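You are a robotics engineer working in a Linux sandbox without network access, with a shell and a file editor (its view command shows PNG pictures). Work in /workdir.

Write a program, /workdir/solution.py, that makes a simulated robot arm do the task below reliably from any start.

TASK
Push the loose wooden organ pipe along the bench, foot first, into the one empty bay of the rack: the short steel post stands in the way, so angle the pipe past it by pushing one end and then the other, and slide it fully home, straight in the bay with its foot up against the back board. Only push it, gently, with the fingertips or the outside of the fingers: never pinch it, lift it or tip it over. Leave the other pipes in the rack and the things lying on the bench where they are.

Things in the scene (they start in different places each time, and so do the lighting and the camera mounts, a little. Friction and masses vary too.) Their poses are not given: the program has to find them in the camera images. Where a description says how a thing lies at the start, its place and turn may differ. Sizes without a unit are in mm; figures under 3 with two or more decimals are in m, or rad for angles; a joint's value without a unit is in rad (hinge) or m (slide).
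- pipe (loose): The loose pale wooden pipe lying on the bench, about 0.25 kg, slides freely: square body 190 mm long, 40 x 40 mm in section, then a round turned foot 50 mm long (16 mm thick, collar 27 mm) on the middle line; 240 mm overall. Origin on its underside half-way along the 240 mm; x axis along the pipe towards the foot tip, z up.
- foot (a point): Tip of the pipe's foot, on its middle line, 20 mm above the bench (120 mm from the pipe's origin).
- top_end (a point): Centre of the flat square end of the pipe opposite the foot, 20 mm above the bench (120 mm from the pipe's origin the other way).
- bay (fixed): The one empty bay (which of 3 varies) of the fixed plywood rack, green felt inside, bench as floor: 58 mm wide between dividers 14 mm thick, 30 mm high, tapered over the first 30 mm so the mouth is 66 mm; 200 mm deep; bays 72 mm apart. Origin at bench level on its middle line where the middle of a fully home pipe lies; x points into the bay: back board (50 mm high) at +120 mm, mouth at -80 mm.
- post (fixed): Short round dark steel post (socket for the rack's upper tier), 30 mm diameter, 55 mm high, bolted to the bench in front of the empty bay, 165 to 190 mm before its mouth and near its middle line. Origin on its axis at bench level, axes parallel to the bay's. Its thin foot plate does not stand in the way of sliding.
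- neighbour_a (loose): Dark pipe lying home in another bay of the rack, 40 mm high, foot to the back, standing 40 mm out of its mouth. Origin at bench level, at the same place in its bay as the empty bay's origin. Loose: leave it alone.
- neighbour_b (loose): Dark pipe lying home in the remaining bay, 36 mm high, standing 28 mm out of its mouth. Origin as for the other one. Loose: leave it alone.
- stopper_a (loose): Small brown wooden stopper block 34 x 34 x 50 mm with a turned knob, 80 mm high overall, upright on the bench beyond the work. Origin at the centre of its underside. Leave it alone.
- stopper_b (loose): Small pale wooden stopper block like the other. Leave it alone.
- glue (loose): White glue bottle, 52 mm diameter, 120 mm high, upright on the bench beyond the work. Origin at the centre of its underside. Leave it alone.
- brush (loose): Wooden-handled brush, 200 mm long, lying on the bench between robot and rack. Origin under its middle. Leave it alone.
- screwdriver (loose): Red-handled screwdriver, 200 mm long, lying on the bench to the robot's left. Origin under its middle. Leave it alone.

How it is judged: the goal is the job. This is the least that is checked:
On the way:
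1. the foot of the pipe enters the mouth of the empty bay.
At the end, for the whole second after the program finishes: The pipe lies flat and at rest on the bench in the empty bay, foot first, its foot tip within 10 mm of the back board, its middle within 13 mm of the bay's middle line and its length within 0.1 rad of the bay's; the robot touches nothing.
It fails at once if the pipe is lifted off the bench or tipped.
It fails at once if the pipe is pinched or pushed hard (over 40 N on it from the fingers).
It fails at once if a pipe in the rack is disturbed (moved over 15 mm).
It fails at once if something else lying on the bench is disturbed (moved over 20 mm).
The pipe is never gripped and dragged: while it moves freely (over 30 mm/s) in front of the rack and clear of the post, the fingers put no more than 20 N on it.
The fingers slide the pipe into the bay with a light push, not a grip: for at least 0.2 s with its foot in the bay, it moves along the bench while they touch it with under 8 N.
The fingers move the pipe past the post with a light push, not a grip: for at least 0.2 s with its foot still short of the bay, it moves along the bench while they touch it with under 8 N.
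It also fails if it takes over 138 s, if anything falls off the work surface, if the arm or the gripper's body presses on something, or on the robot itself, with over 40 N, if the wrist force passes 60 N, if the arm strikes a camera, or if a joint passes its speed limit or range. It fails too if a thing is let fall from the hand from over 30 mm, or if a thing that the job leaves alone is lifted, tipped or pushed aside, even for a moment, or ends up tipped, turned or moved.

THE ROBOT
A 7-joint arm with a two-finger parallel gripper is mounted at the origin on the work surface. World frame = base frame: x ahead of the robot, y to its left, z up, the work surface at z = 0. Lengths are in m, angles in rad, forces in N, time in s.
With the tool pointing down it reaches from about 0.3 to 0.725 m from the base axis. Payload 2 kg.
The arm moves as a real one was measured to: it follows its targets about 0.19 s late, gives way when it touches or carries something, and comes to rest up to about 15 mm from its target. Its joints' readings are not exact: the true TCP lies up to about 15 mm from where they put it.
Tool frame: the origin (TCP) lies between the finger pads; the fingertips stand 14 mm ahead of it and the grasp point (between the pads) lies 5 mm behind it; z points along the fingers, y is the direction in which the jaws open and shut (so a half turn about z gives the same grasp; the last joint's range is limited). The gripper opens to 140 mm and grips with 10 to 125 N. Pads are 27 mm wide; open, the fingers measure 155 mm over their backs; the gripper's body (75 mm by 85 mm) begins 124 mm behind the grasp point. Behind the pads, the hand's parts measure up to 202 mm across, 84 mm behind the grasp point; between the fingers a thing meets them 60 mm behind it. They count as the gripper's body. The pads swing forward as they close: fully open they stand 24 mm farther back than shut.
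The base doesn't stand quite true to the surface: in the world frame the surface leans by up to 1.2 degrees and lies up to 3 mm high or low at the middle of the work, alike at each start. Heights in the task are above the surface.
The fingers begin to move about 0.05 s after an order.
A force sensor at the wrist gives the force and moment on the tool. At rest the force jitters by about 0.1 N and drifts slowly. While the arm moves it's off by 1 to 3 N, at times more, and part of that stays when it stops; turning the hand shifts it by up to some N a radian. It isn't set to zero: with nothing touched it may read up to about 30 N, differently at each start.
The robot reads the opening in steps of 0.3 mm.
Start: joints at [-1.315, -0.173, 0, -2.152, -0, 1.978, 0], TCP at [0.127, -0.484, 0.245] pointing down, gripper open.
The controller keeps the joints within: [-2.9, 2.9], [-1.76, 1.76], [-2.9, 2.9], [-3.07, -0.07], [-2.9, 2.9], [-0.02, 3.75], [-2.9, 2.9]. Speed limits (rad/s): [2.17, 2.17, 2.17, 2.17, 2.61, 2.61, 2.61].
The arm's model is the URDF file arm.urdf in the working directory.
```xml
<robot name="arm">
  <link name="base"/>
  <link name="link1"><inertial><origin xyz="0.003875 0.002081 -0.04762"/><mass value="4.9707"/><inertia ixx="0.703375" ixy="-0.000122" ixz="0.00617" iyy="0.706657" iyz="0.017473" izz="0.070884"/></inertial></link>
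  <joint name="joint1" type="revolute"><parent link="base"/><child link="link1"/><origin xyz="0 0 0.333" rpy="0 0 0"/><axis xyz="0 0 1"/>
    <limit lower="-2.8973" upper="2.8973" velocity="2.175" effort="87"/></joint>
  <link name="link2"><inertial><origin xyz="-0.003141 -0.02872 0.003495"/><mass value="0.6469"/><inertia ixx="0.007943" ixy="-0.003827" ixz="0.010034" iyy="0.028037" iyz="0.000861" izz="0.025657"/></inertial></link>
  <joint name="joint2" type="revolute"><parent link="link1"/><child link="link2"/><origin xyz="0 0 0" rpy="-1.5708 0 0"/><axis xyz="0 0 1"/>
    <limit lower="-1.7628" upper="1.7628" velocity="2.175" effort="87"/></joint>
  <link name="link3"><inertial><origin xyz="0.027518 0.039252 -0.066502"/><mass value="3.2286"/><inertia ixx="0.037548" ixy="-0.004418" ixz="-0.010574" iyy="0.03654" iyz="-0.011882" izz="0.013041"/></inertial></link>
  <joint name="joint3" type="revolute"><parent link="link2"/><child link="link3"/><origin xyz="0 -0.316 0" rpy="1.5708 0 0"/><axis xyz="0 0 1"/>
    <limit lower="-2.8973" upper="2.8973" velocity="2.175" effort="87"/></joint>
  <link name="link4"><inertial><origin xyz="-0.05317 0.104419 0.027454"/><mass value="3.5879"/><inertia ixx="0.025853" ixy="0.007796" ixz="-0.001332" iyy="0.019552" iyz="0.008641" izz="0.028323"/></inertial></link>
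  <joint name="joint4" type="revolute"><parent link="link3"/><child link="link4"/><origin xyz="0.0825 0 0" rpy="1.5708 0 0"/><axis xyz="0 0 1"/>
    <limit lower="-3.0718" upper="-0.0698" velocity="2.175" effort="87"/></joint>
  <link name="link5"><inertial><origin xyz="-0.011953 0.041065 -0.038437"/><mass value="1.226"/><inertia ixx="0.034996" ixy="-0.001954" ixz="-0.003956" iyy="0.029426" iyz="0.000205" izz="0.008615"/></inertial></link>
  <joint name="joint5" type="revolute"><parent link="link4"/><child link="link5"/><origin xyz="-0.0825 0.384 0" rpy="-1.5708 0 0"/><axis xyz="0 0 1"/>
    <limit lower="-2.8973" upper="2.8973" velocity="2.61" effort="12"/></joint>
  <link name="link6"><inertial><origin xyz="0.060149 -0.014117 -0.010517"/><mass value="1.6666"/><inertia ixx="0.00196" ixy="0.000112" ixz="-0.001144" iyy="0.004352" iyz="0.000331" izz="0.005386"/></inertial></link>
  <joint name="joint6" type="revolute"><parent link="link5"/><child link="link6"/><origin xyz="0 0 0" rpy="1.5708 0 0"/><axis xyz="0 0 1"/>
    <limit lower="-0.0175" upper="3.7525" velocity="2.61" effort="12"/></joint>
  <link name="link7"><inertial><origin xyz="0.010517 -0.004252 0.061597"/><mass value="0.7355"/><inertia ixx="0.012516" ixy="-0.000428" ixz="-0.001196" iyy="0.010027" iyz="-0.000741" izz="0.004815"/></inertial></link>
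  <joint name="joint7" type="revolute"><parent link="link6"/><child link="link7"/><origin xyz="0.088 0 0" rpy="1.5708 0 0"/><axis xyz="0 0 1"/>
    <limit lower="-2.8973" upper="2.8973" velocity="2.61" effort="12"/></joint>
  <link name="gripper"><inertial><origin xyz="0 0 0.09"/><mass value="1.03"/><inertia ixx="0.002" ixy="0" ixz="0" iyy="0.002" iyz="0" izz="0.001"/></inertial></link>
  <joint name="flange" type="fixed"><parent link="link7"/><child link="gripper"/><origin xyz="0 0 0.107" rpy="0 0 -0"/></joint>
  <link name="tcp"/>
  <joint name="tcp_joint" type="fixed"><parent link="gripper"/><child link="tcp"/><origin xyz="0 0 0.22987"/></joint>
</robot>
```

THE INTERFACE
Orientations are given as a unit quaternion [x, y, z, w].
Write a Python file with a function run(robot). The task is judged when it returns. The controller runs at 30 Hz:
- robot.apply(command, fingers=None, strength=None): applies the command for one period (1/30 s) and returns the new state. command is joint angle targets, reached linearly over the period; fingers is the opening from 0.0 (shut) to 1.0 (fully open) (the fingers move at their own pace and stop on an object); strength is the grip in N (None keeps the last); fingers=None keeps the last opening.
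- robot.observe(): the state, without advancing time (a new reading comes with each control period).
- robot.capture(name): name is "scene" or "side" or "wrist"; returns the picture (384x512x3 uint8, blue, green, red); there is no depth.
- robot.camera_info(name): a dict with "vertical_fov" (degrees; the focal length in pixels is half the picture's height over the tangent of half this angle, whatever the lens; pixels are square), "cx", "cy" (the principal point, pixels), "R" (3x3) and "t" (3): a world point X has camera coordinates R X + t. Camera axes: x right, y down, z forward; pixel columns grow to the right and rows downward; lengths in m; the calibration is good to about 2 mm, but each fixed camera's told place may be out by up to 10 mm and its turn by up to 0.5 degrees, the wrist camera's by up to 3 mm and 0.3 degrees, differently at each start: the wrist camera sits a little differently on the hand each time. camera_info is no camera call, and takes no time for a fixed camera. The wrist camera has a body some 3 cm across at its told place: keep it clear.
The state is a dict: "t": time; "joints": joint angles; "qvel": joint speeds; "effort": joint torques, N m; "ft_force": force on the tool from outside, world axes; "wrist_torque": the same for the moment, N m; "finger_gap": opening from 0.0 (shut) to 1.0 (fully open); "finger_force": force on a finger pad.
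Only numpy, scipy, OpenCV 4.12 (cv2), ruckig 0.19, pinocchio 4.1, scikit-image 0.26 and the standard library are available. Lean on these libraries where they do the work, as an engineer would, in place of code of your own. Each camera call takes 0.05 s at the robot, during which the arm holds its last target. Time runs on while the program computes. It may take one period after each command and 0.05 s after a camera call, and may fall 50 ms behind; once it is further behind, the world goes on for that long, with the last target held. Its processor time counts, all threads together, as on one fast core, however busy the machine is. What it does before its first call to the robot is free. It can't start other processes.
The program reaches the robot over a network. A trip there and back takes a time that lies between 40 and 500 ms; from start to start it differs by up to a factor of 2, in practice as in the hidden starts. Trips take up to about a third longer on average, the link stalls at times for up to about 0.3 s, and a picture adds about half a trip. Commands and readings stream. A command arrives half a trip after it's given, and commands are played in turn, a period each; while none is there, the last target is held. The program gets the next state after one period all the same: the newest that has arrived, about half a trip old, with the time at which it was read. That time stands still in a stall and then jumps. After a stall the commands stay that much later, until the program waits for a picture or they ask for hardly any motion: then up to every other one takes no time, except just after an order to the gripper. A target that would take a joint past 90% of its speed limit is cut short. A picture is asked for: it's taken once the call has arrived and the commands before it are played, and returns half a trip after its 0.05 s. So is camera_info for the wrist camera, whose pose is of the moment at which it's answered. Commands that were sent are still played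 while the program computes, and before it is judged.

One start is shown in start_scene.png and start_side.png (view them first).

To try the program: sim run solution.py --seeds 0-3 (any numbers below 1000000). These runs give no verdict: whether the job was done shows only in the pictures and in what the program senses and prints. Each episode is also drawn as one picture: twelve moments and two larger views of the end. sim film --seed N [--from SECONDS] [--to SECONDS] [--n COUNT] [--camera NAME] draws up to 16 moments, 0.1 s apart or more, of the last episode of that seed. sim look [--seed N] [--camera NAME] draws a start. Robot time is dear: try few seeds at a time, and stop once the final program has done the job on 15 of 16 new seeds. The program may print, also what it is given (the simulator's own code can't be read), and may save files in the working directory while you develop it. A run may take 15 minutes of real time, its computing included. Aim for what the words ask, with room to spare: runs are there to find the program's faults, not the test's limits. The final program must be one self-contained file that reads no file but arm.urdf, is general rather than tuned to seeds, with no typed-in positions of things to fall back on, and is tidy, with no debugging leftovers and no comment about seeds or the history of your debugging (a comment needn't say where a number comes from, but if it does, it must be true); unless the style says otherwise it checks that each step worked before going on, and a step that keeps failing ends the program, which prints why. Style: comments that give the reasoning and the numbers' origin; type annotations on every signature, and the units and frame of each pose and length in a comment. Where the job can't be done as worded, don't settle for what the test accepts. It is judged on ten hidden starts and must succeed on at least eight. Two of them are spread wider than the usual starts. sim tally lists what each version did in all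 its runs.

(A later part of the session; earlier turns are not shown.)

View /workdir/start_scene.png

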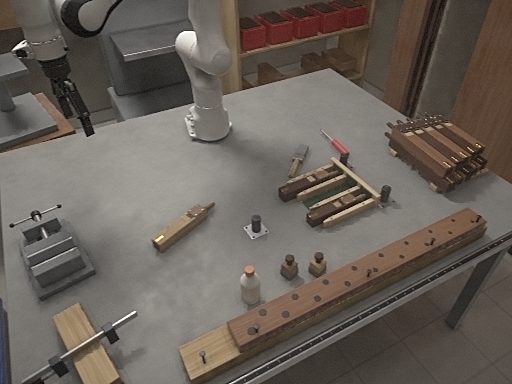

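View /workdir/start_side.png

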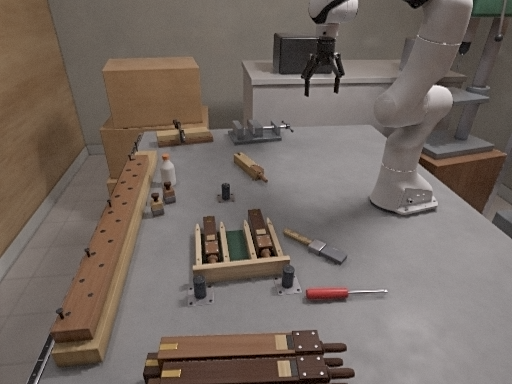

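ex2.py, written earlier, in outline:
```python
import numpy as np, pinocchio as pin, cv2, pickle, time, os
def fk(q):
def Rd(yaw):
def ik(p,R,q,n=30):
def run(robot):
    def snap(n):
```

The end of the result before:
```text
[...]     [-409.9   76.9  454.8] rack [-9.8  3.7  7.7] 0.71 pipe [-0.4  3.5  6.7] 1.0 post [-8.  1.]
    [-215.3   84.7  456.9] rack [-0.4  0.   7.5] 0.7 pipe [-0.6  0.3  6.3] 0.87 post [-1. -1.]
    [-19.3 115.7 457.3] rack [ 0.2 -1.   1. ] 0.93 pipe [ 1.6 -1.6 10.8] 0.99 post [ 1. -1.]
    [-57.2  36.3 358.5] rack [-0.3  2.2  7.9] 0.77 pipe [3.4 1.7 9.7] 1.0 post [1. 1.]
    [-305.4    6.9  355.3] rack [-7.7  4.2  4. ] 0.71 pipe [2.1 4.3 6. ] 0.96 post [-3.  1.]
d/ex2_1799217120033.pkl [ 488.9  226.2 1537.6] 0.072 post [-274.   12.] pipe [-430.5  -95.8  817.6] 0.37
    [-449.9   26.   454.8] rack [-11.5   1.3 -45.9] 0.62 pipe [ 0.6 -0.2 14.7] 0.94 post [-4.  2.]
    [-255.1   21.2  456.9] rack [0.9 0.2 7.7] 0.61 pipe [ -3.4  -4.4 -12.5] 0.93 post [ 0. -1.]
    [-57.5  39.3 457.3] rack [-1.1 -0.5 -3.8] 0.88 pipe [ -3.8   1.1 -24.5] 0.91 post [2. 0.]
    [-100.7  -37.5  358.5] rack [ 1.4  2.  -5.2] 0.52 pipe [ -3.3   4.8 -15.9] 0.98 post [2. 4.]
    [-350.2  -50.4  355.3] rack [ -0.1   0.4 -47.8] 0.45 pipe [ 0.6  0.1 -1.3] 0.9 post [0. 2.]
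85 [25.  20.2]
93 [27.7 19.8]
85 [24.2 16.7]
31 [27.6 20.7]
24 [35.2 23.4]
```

```bash
cd /workdir; cat > dbg.py <<'E'
import cv2,numpy as np,solution as S
def overlay(im,v,items,s=2):
    im=cv2.resize(im,None,fx=s,fy=s,interpolation=cv2.INTER_CUBIC)
    for parts,pose,oth in items:
        p,n=S.outline_samples(v,parts,pose,oth)
        if not len(p): continue
        u=v.project(S.place(p,pose));e,f=S.find_edges(v,u,n,4)
        for a in u: cv2.circle(im,tuple(np.int32((a+.5)*s)),1,(255,0,0),-1)
        for a in e[f]: cv2.circle(im,tuple(np.int32((a+.5)*s)),1,(0,0,255),-1)
    return im
E
cat > t2.py <<'E'
exec(open('t1.py').read().split('tot=[]')[0])
from dbg import overlay
R=[]
for f,ids in zip(sorted(glob.glob('d/ex3*')),[(4,9),(3,6)]):
    o=pickle.load(open(f,'rb'))[0]
    V=[View(x[1],B.inverse()*pin.SE3(np.array(x[2]['R']),np.array(x[2]['t'])).inverse(),x[2]) for x in o]
    rack=find_rack(V[:3]);off=find_empty_bay(V[:3],rack);bay=shifted(rack,0,off)
    for v in V: v.camera=to_se3(bay).inverse()*v.camera
    rack0=np.array([0,-off,0]);oth=[place(p,rack0) for p in RACK_PARTS];pipe=find_pipe(V[:3],oth)
    R.append(np.hstack([overlay(o[i][1],V[i],[(RACK_PARTS,fit_outline([V[i]],RACK_PARTS,rack0,(6,4,3),[])[0],[]),(PIPE_PARTS,fit_outline([V[i]],PIPE_PARTS,pipe,(8,5,3),oth)[0],oth)]) for i in ids]))
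cv2.imwrite('m0.png',np.vstack(R))
for f in sorted(glob.glob('d/ex[123]*')):
    o=pickle.load(open(f,'rb'));o=o[0] if isinstance(o,tuple) else o
    I=np.median([x[1].mean(2) for x in o if x[0]=='wrist' and x[3]['finger_gap']<.1],0)
    g=I[200:222,278:288].mean(1);r=200.5+np.argmax(g[:-1]-g[1:]);h=I[214:217,265:300].mean(0);print(f,r,265.5+np.argmax(h[:-1]-h[1:]),265.5+np.argmin(h[:-1]-h[1:]))
E
python3 t2.py -0.03
```

View /workdir/m0.png

```text
[ 24.   -5.1 -10.8] [-0.  0. -0.  0. -0.]
d/ex1_1799216894654.pkl 211.5 271.5 290.5
d/ex1_1799216894812.pkl 212.5 275.5 293.5
d/ex2_1799217089672.pkl 212.5 275.5 293.5
d/ex2_1799217100281.pkl 210.5 275.5 292.5
d/ex2_1799217110016.pkl 203.5 275.5 282.5
d/ex2_1799217120033.pkl 211.5 275.5 294.5
d/ex3_1799217373065.pkl 211.5 271.5 290.5
d/ex3_1799217395997.pkl 212.5 275.5 293.5
```

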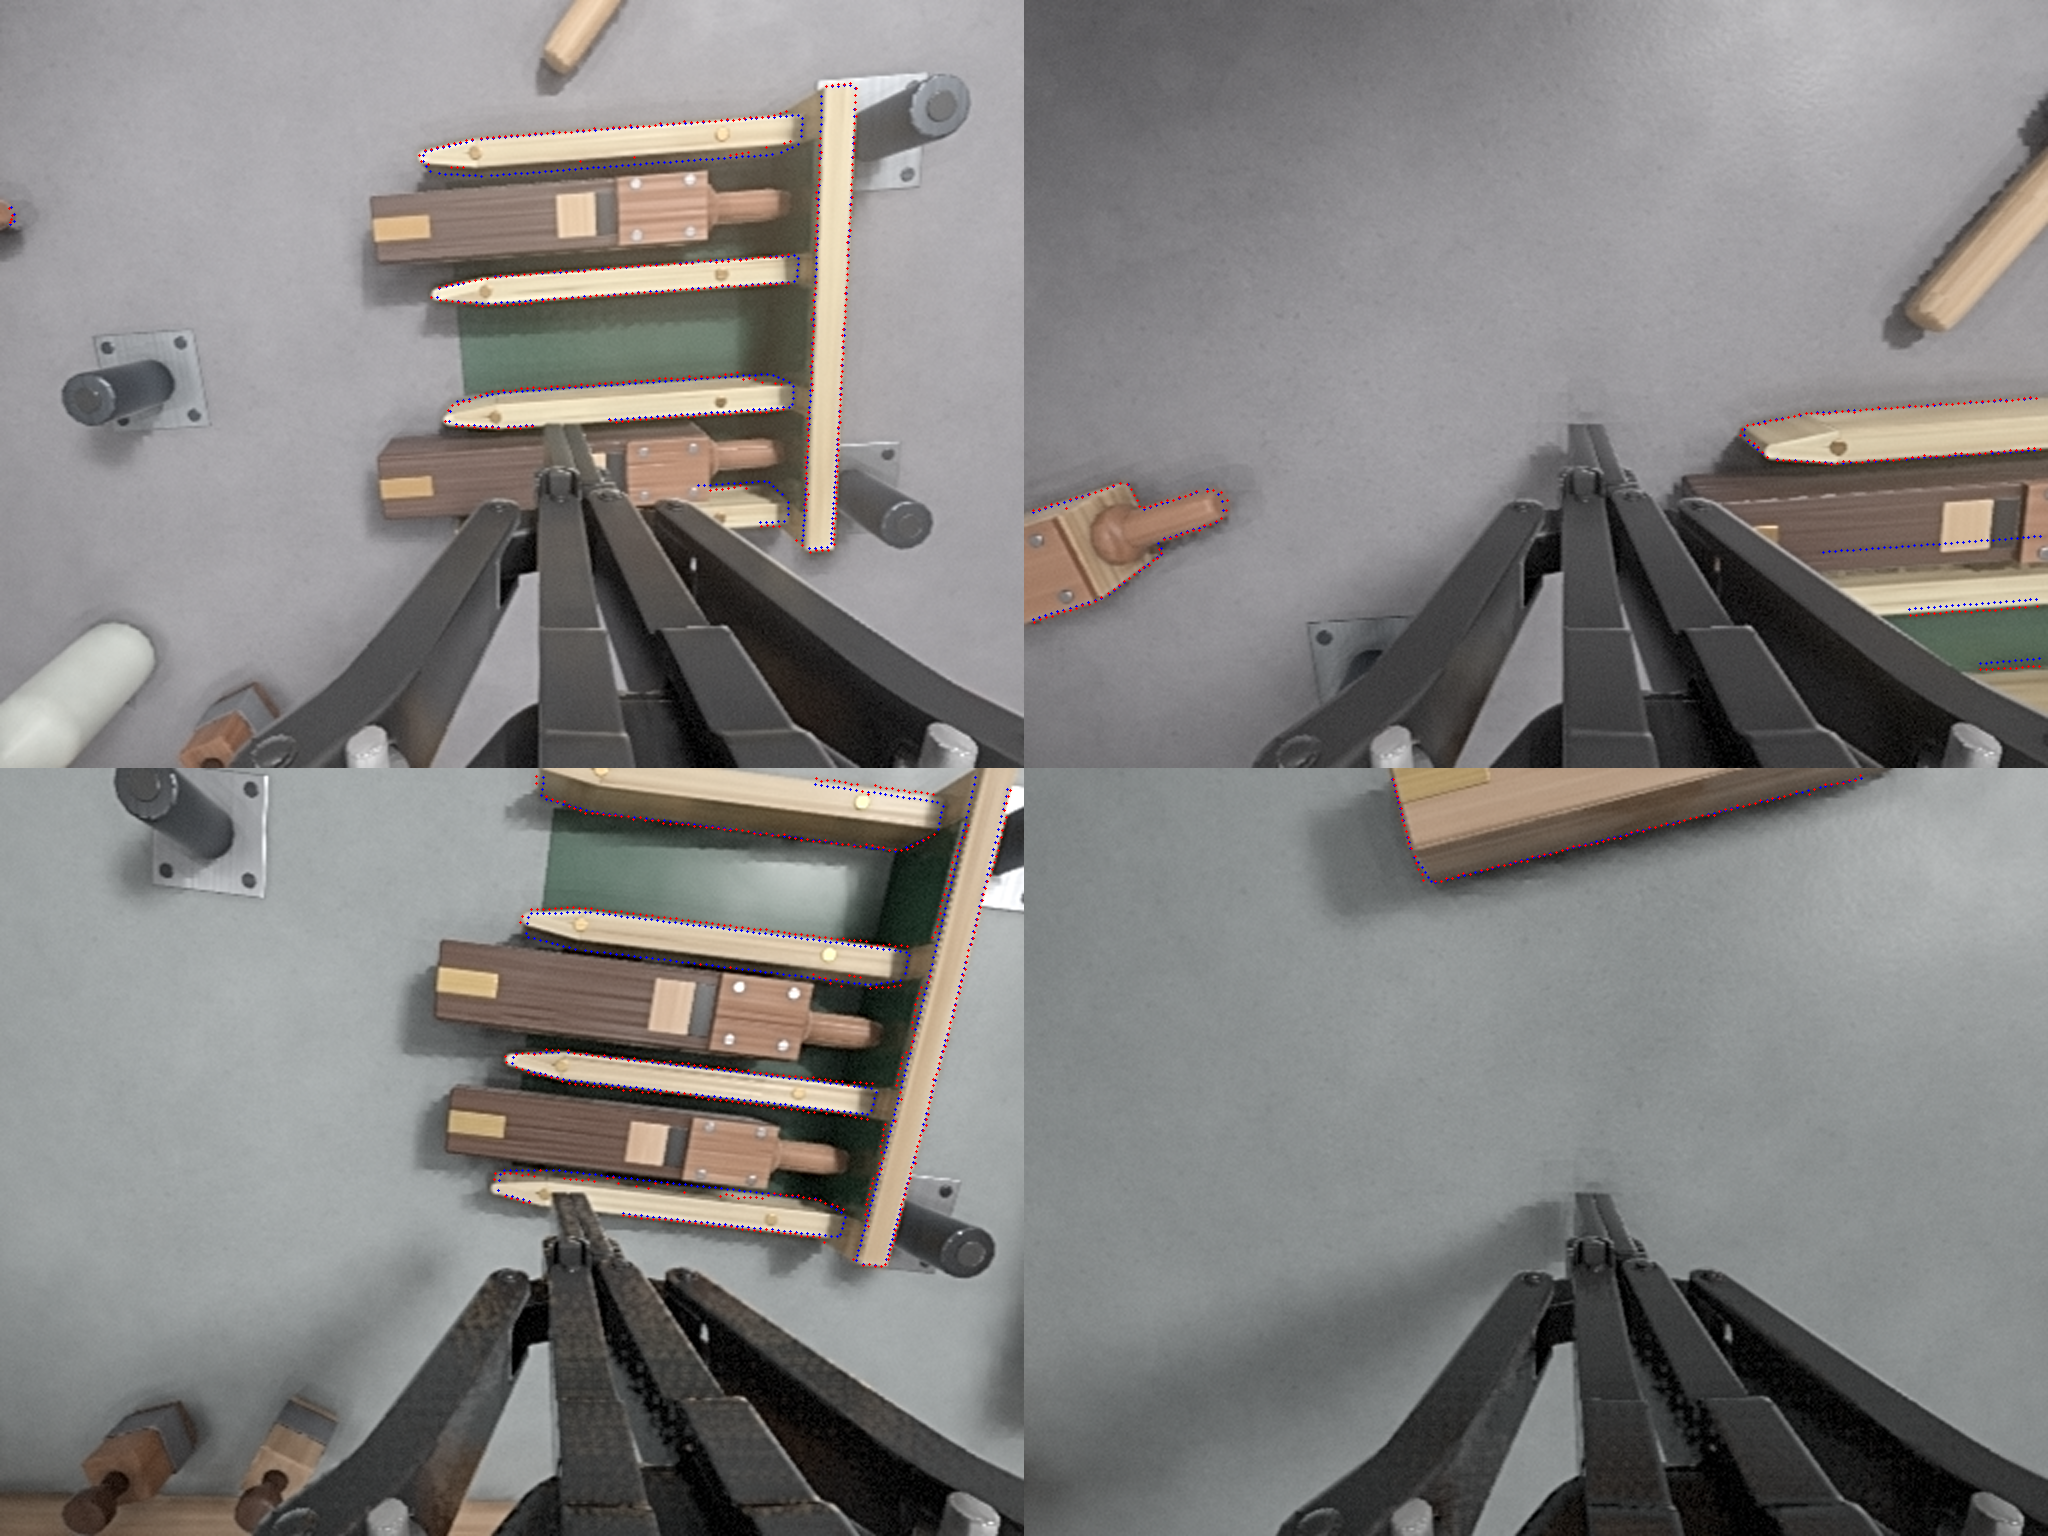

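```bash
cd /workdir; cat > cal.py <<'E'
import sys;sys.argv=['',-0.03]+sys.argv[1:]
exec(open('t1.py').read().split('tot=[]')[0])
from ex2 import fk
from scipy.sparse import lil_matrix
runs=[]
for f in sorted(glob.glob('d/ex[1234]*')):
    o=pickle.load(open(f,'rb'));o=o[0] if isinstance(o,tuple) else o
    o=[x for x in o if x[0]=='wrist' and x[3]['finger_gap']<.1]
    if 'ex2' in f and len(o)>2: o=o[:]
    cams=[pin.SE3(np.array(x[2]['R']),np.array(x[2]['t'])).inverse() for x in o]
    HE=fk(o[0][3]['joints']).inverse()*cams[0]
    V=[View(x[1],B.inverse()*c,x[2]) for x,c in zip(o,cams)]
    try:
        rack=find_rack(V[:3]);bay=rack
        for v in V: v.camera=to_se3(bay).inverse()*v.camera
        pipe=find_pipe(V[:3],RACK_PARTS)
    except Failure as e: print(f,e);continue
    pipe=np.r_[place(pipe[None,:2],bay)[0],pipe[2]+bay[2]]
    runs.append(dict(V=V,q=[np.array(x[3]['joints']) for x in o],p=np.r_[np.zeros(6),rack,pipe]))
print(len(runs),HE)
names='k f q2 q3 q4 q5 q6 h sx sy bias mx my mz rx ry rz th'.split()
sig=np.array([.1,.02,.01,.01,.01,.01,.01,.01,.01,.01,1,.003,.003,.003,.01,.01,.01,.003])
for n in sys.argv[2:]: sig[names.index(n)]=1e-6
g=np.zeros(len(names));F0=V[0].focal
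def setup(g):
    S.LENS_K1=-.03+g[0];dq=np.r_[0,g[2:7],0]
    Bn=pin.SE3(pin.rpy.rpyToMatrix(c[1]+g[9],-c[0]-g[8],0),np.array([0,0,c[2]+g[7]-.55*g[8]]));return dq,Bn
def cam(g,p,q,dq,Bn): return Bn.inverse()*fk(q+dq)*pin.SE3(pin.exp3(p[3:6]+g[14:17]),p[:3]+g[11:14])*HE
from ex2 import ik,Rd
TQ=[ik(p,Rd(0),np.array([0,0,0,-2,0,2,0.])) for p in P]
for rad in (7,5,3,3):
    dq,Bn=setup(g);Ms=[]
    for r in runs:
        m=[]
        for v,q in zip(r['V'],r['q']):
            v.camera=cam(g,r['p'],q,dq,Bn);v.focal=F0*(1+g[1]);mm=[]
            for parts,pose,oth in((RACK_PARTS,r['p'][6:9],[]),(PIPE_PARTS,r['p'][9:],[place(x,r['p'][6:9]) for x in RACK_PARTS])):
                p,n=outline_samples(v,parts,pose,oth)
                if parts is RACK_PARTS: k=(p[:,2]>.0295)&((p[:,2]>.04)|(p[:,0]<.11));p,n=p[k],n[k]
                e,f=find_edges(v,v.project(place(p,pose)),n,rad) if len(p) else (n,np.zeros(0,bool));mm.append((p[f],n[f],e[f]))
            m.append(mm)
        Ms.append(m)
    def res(z,split=False):
        g=z[:len(names)];dq,Bn=setup(g);R=[]
        for i,(r,m) in enumerate(zip(runs,Ms)):
            p=z[len(names)+12*i:][:12]
            for v,q,mm in zip(r['V'],r['q'],m):
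                v.camera=cam(g,p,q,dq,Bn);v.focal=F0*(1+g[1])
                for (x,n,e),pose in zip(mm,(p[6:9],p[9:])):
                    x=x.copy();x[x[:,0]>.135,0]+=g[17]
                    R.append(((v.project(place(x,pose))-e)*n).sum(1)+g[10])
        pr=[g/sig*3,[(Bn.inverse()*fk(q+dq)).act(np.array([0,0,.014]))[2]/.0001 for q in TQ]]+[z[len(names)+12*i:][:6]/np.repeat([.0015,.003],3)*3 for i in range(len(runs))]
        R=np.concatenate(R)
        if split: return R
        return np.concatenate([np.sign(R)*np.sqrt(np.log1p((R/.7)**2))]+pr)
    r=least_squares(res,np.concatenate([g]+[r['p'] for r in runs]),x_scale='jac',max_nfev=15);z=r.x;g=z[:len(names)]
    for i,q in enumerate(runs): q['p']=z[len(names)+12*i:][:12]
    print(rad,round(r.cost),len(r.fun),np.median(abs(res(z,True))).round(3))
print({n:round(float(x)*1e3,1) for n,x in zip(names,g)})
for q in runs: print(q['p'][:6]*1e3)
E
python3 cal.py > c0 & python3 cal.py f > c1 & python3 cal.py q2 q3 q4 q5 q6 > c2 & python3 cal.py f mx my mz rx ry rz > c3; wait; cat c0; for c in c1 c2 c3; do tail -n 12 $c | grep -v '^\['; done
```

```text
[ 24.   -5.1 -10.8] [-0.  0. -0.  0. -0.]
8   R =
-0.000359346     0.970503     0.241089
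   -0.999998 -0.000806529   0.00175617
  0.00189881    -0.241088     0.970501
  p = -0.0804601  0.0239641   -0.21018

7 3247 10674 0.43
5 3066 11026 0.426
3 2984 10994 0.439
3 2974 10984 0.446
{'k': 25.6, 'f': 4.6, 'q2': -3.7, 'q3': 6.3, 'q4': -7.4, 'q5': 11.3, 'q6': -14.8, 'h': -1.6, 'sx': -1.7, 'sy': 1.6, 'bias': -52.7, 'mx': -2.2, 'my': 0.1, 'mz': 0.1, 'rx': 5.0, 'ry': -3.7, 'rz': -9.7, 'th': 1.0}
[-0.6 -0.6 -0.4 -0.1  0.5  0.1]
[ 0.3  0.4  0.3  0.   1.1 -0.5]
[-0.3  0.4 -2.2 -1.7 -0.6 -1.5]
[ 0.1 -0.   1.6  0.1  1.3  0.4]
[-0.1 -0.  -2.1 -0.3 -1.   0.9]
[ 0.1 -0.   1.1 -0.7  1.1 -0.6]
[ 0.  -0.1 -0.   1.5 -1.   0.4]
[ 0.1 -0.1  1.8  1.6 -1.6 -0. ]
5 3063 11024 0.437
3 2974 10977 0.456
3 2980 10977 0.457
{'k': 25.7, 'f': 0.0, 'q2': -5.3, 'q3': 6.6, 'q4': -8.7, 'q5': 12.0, 'q6': -13.4, 'h': -1.1, 'sx': -0.2, 'sy': 1.6, 'bias': -42.0, 'mx': -2.0, 'my': 0.0, 'mz': 1.2, 'rx': 4.2, 'ry': -3.9, 'rz': -10.5, 'th': 1.0}
5 4187 10763 0.554
3 3787 10533 0.521
3 3740 10548 0.512
{'k': 19.6, 'f': 8.2, 'q2': 0.0, 'q3': -0.0, 'q4': -0.0, 'q5': 0.0, 'q6': -0.0, 'h': 0.2, 'sx': 0.2, 'sy': 1.3, 'bias': 260.9, 'mx': -0.6, 'my': 0.6, 'mz': -1.7, 'rx': 12.0, 'ry': -15.8, 'rz': 4.6, 'th': 1.0}
5 3337 10999 0.447
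3 3223 10955 0.479
3 3229 10960 0.481
{'k': 26.3, 'f': 0.0, 'q2': -9.6, 'q3': 2.6, 'q4': -8.3, 'q5': 8.3, 'q6': -15.5, 'h': 1.2, 'sx': 4.1, 'sy': -0.2, 'bias': 14.9, 'mx': -0.0, 'my': -0.0, 'mz': 0.0, 'rx': 0.0, 'ry': -0.0, 'rz': -0.0, 'th': 1.0}
```

```bash
cd /workdir; sed -i 's/S.LENS_K1=-.03+g\[0\];dq=np.r_\[0,g\[2:7\],0\]/S.LENS_K1=g[0];dq=np.r_[0,g[2:7],g[18]]/; s/ rz th/ rz th q7/; s/.01,.01,.01,.003\])/.01,.01,.01,.003,.01])/' cal.py
cat >> cal.py <<'E'
dq,Bn=setup(g);print(pin.rpy.matrixToRpy(Bn.rotation)*1e3,Bn.translation*1e3)
v.camera=pin.SE3(pin.exp3(g[14:17]),g[11:14])*HE;print(v.project(np.array([[-.0135,0,.014]])))
E
python3 cal.py k f rz > c0 & python3 cal.py k f rx ry rz my mz > c1 & python3 cal.py k f rx ry rz my mz mx >c2 ; wait;  for c in c0 c1 c2; do tail -n 12 $c | sed -n '1,2p;11,12p'; done
```

```text
3 3022 10986 0.458
{'k': -0.0, 'f': 0.0, 'q2': -4.2, 'q3': 5.7, 'q4': -8.9, 'q5': 11.4, 'q6': -13.6, 'h': -1.8, 'sx': -1.3, 'sy': 1.4, 'bias': -37.1, 'mx': -2.1, 'my': 0.2, 'mz': 0.6, 'rx': 5.3, 'ry': -4.0, 'rz': -0.0, 'th': 0.9, 'q7': -9.8}
[ -3.7 -22.7   0. ] [  0.    0.  -11.9]
[[283.  211.2]]
3 3050 10981 0.451
{'k': -0.0, 'f': 0.0, 'q2': -7.0, 'q3': 6.8, 'q4': -8.5, 'q5': 13.4, 'q6': -16.1, 'h': -0.3, 'sx': 1.4, 'sy': 0.9, 'bias': -44.9, 'mx': -2.3, 'my': -0.0, 'mz': 0.0, 'rx': 0.0, 'ry': -0.0, 'rz': -0.0, 'th': 1.1, 'q7': -12.0}
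[ -4.2 -25.4   0. ] [  0.    0.  -11.8]
[[282.8 211.1]]
3 3071 10975 0.458
{'k': -0.0, 'f': 0.0, 'q2': -7.1, 'q3': 6.9, 'q4': -8.6, 'q5': 13.4, 'q6': -16.0, 'h': -0.3, 'sx': 1.4, 'sy': 0.9, 'bias': -39.2, 'mx': -0.0, 'my': -0.0, 'mz': 0.0, 'rx': 0.0, 'ry': -0.0, 'rz': -0.0, 'th': 1.0, 'q7': -12.0}
[ -4.2 -25.5   0. ] [  0.    0.  -11.8]
[[282.9 208.5]]
```

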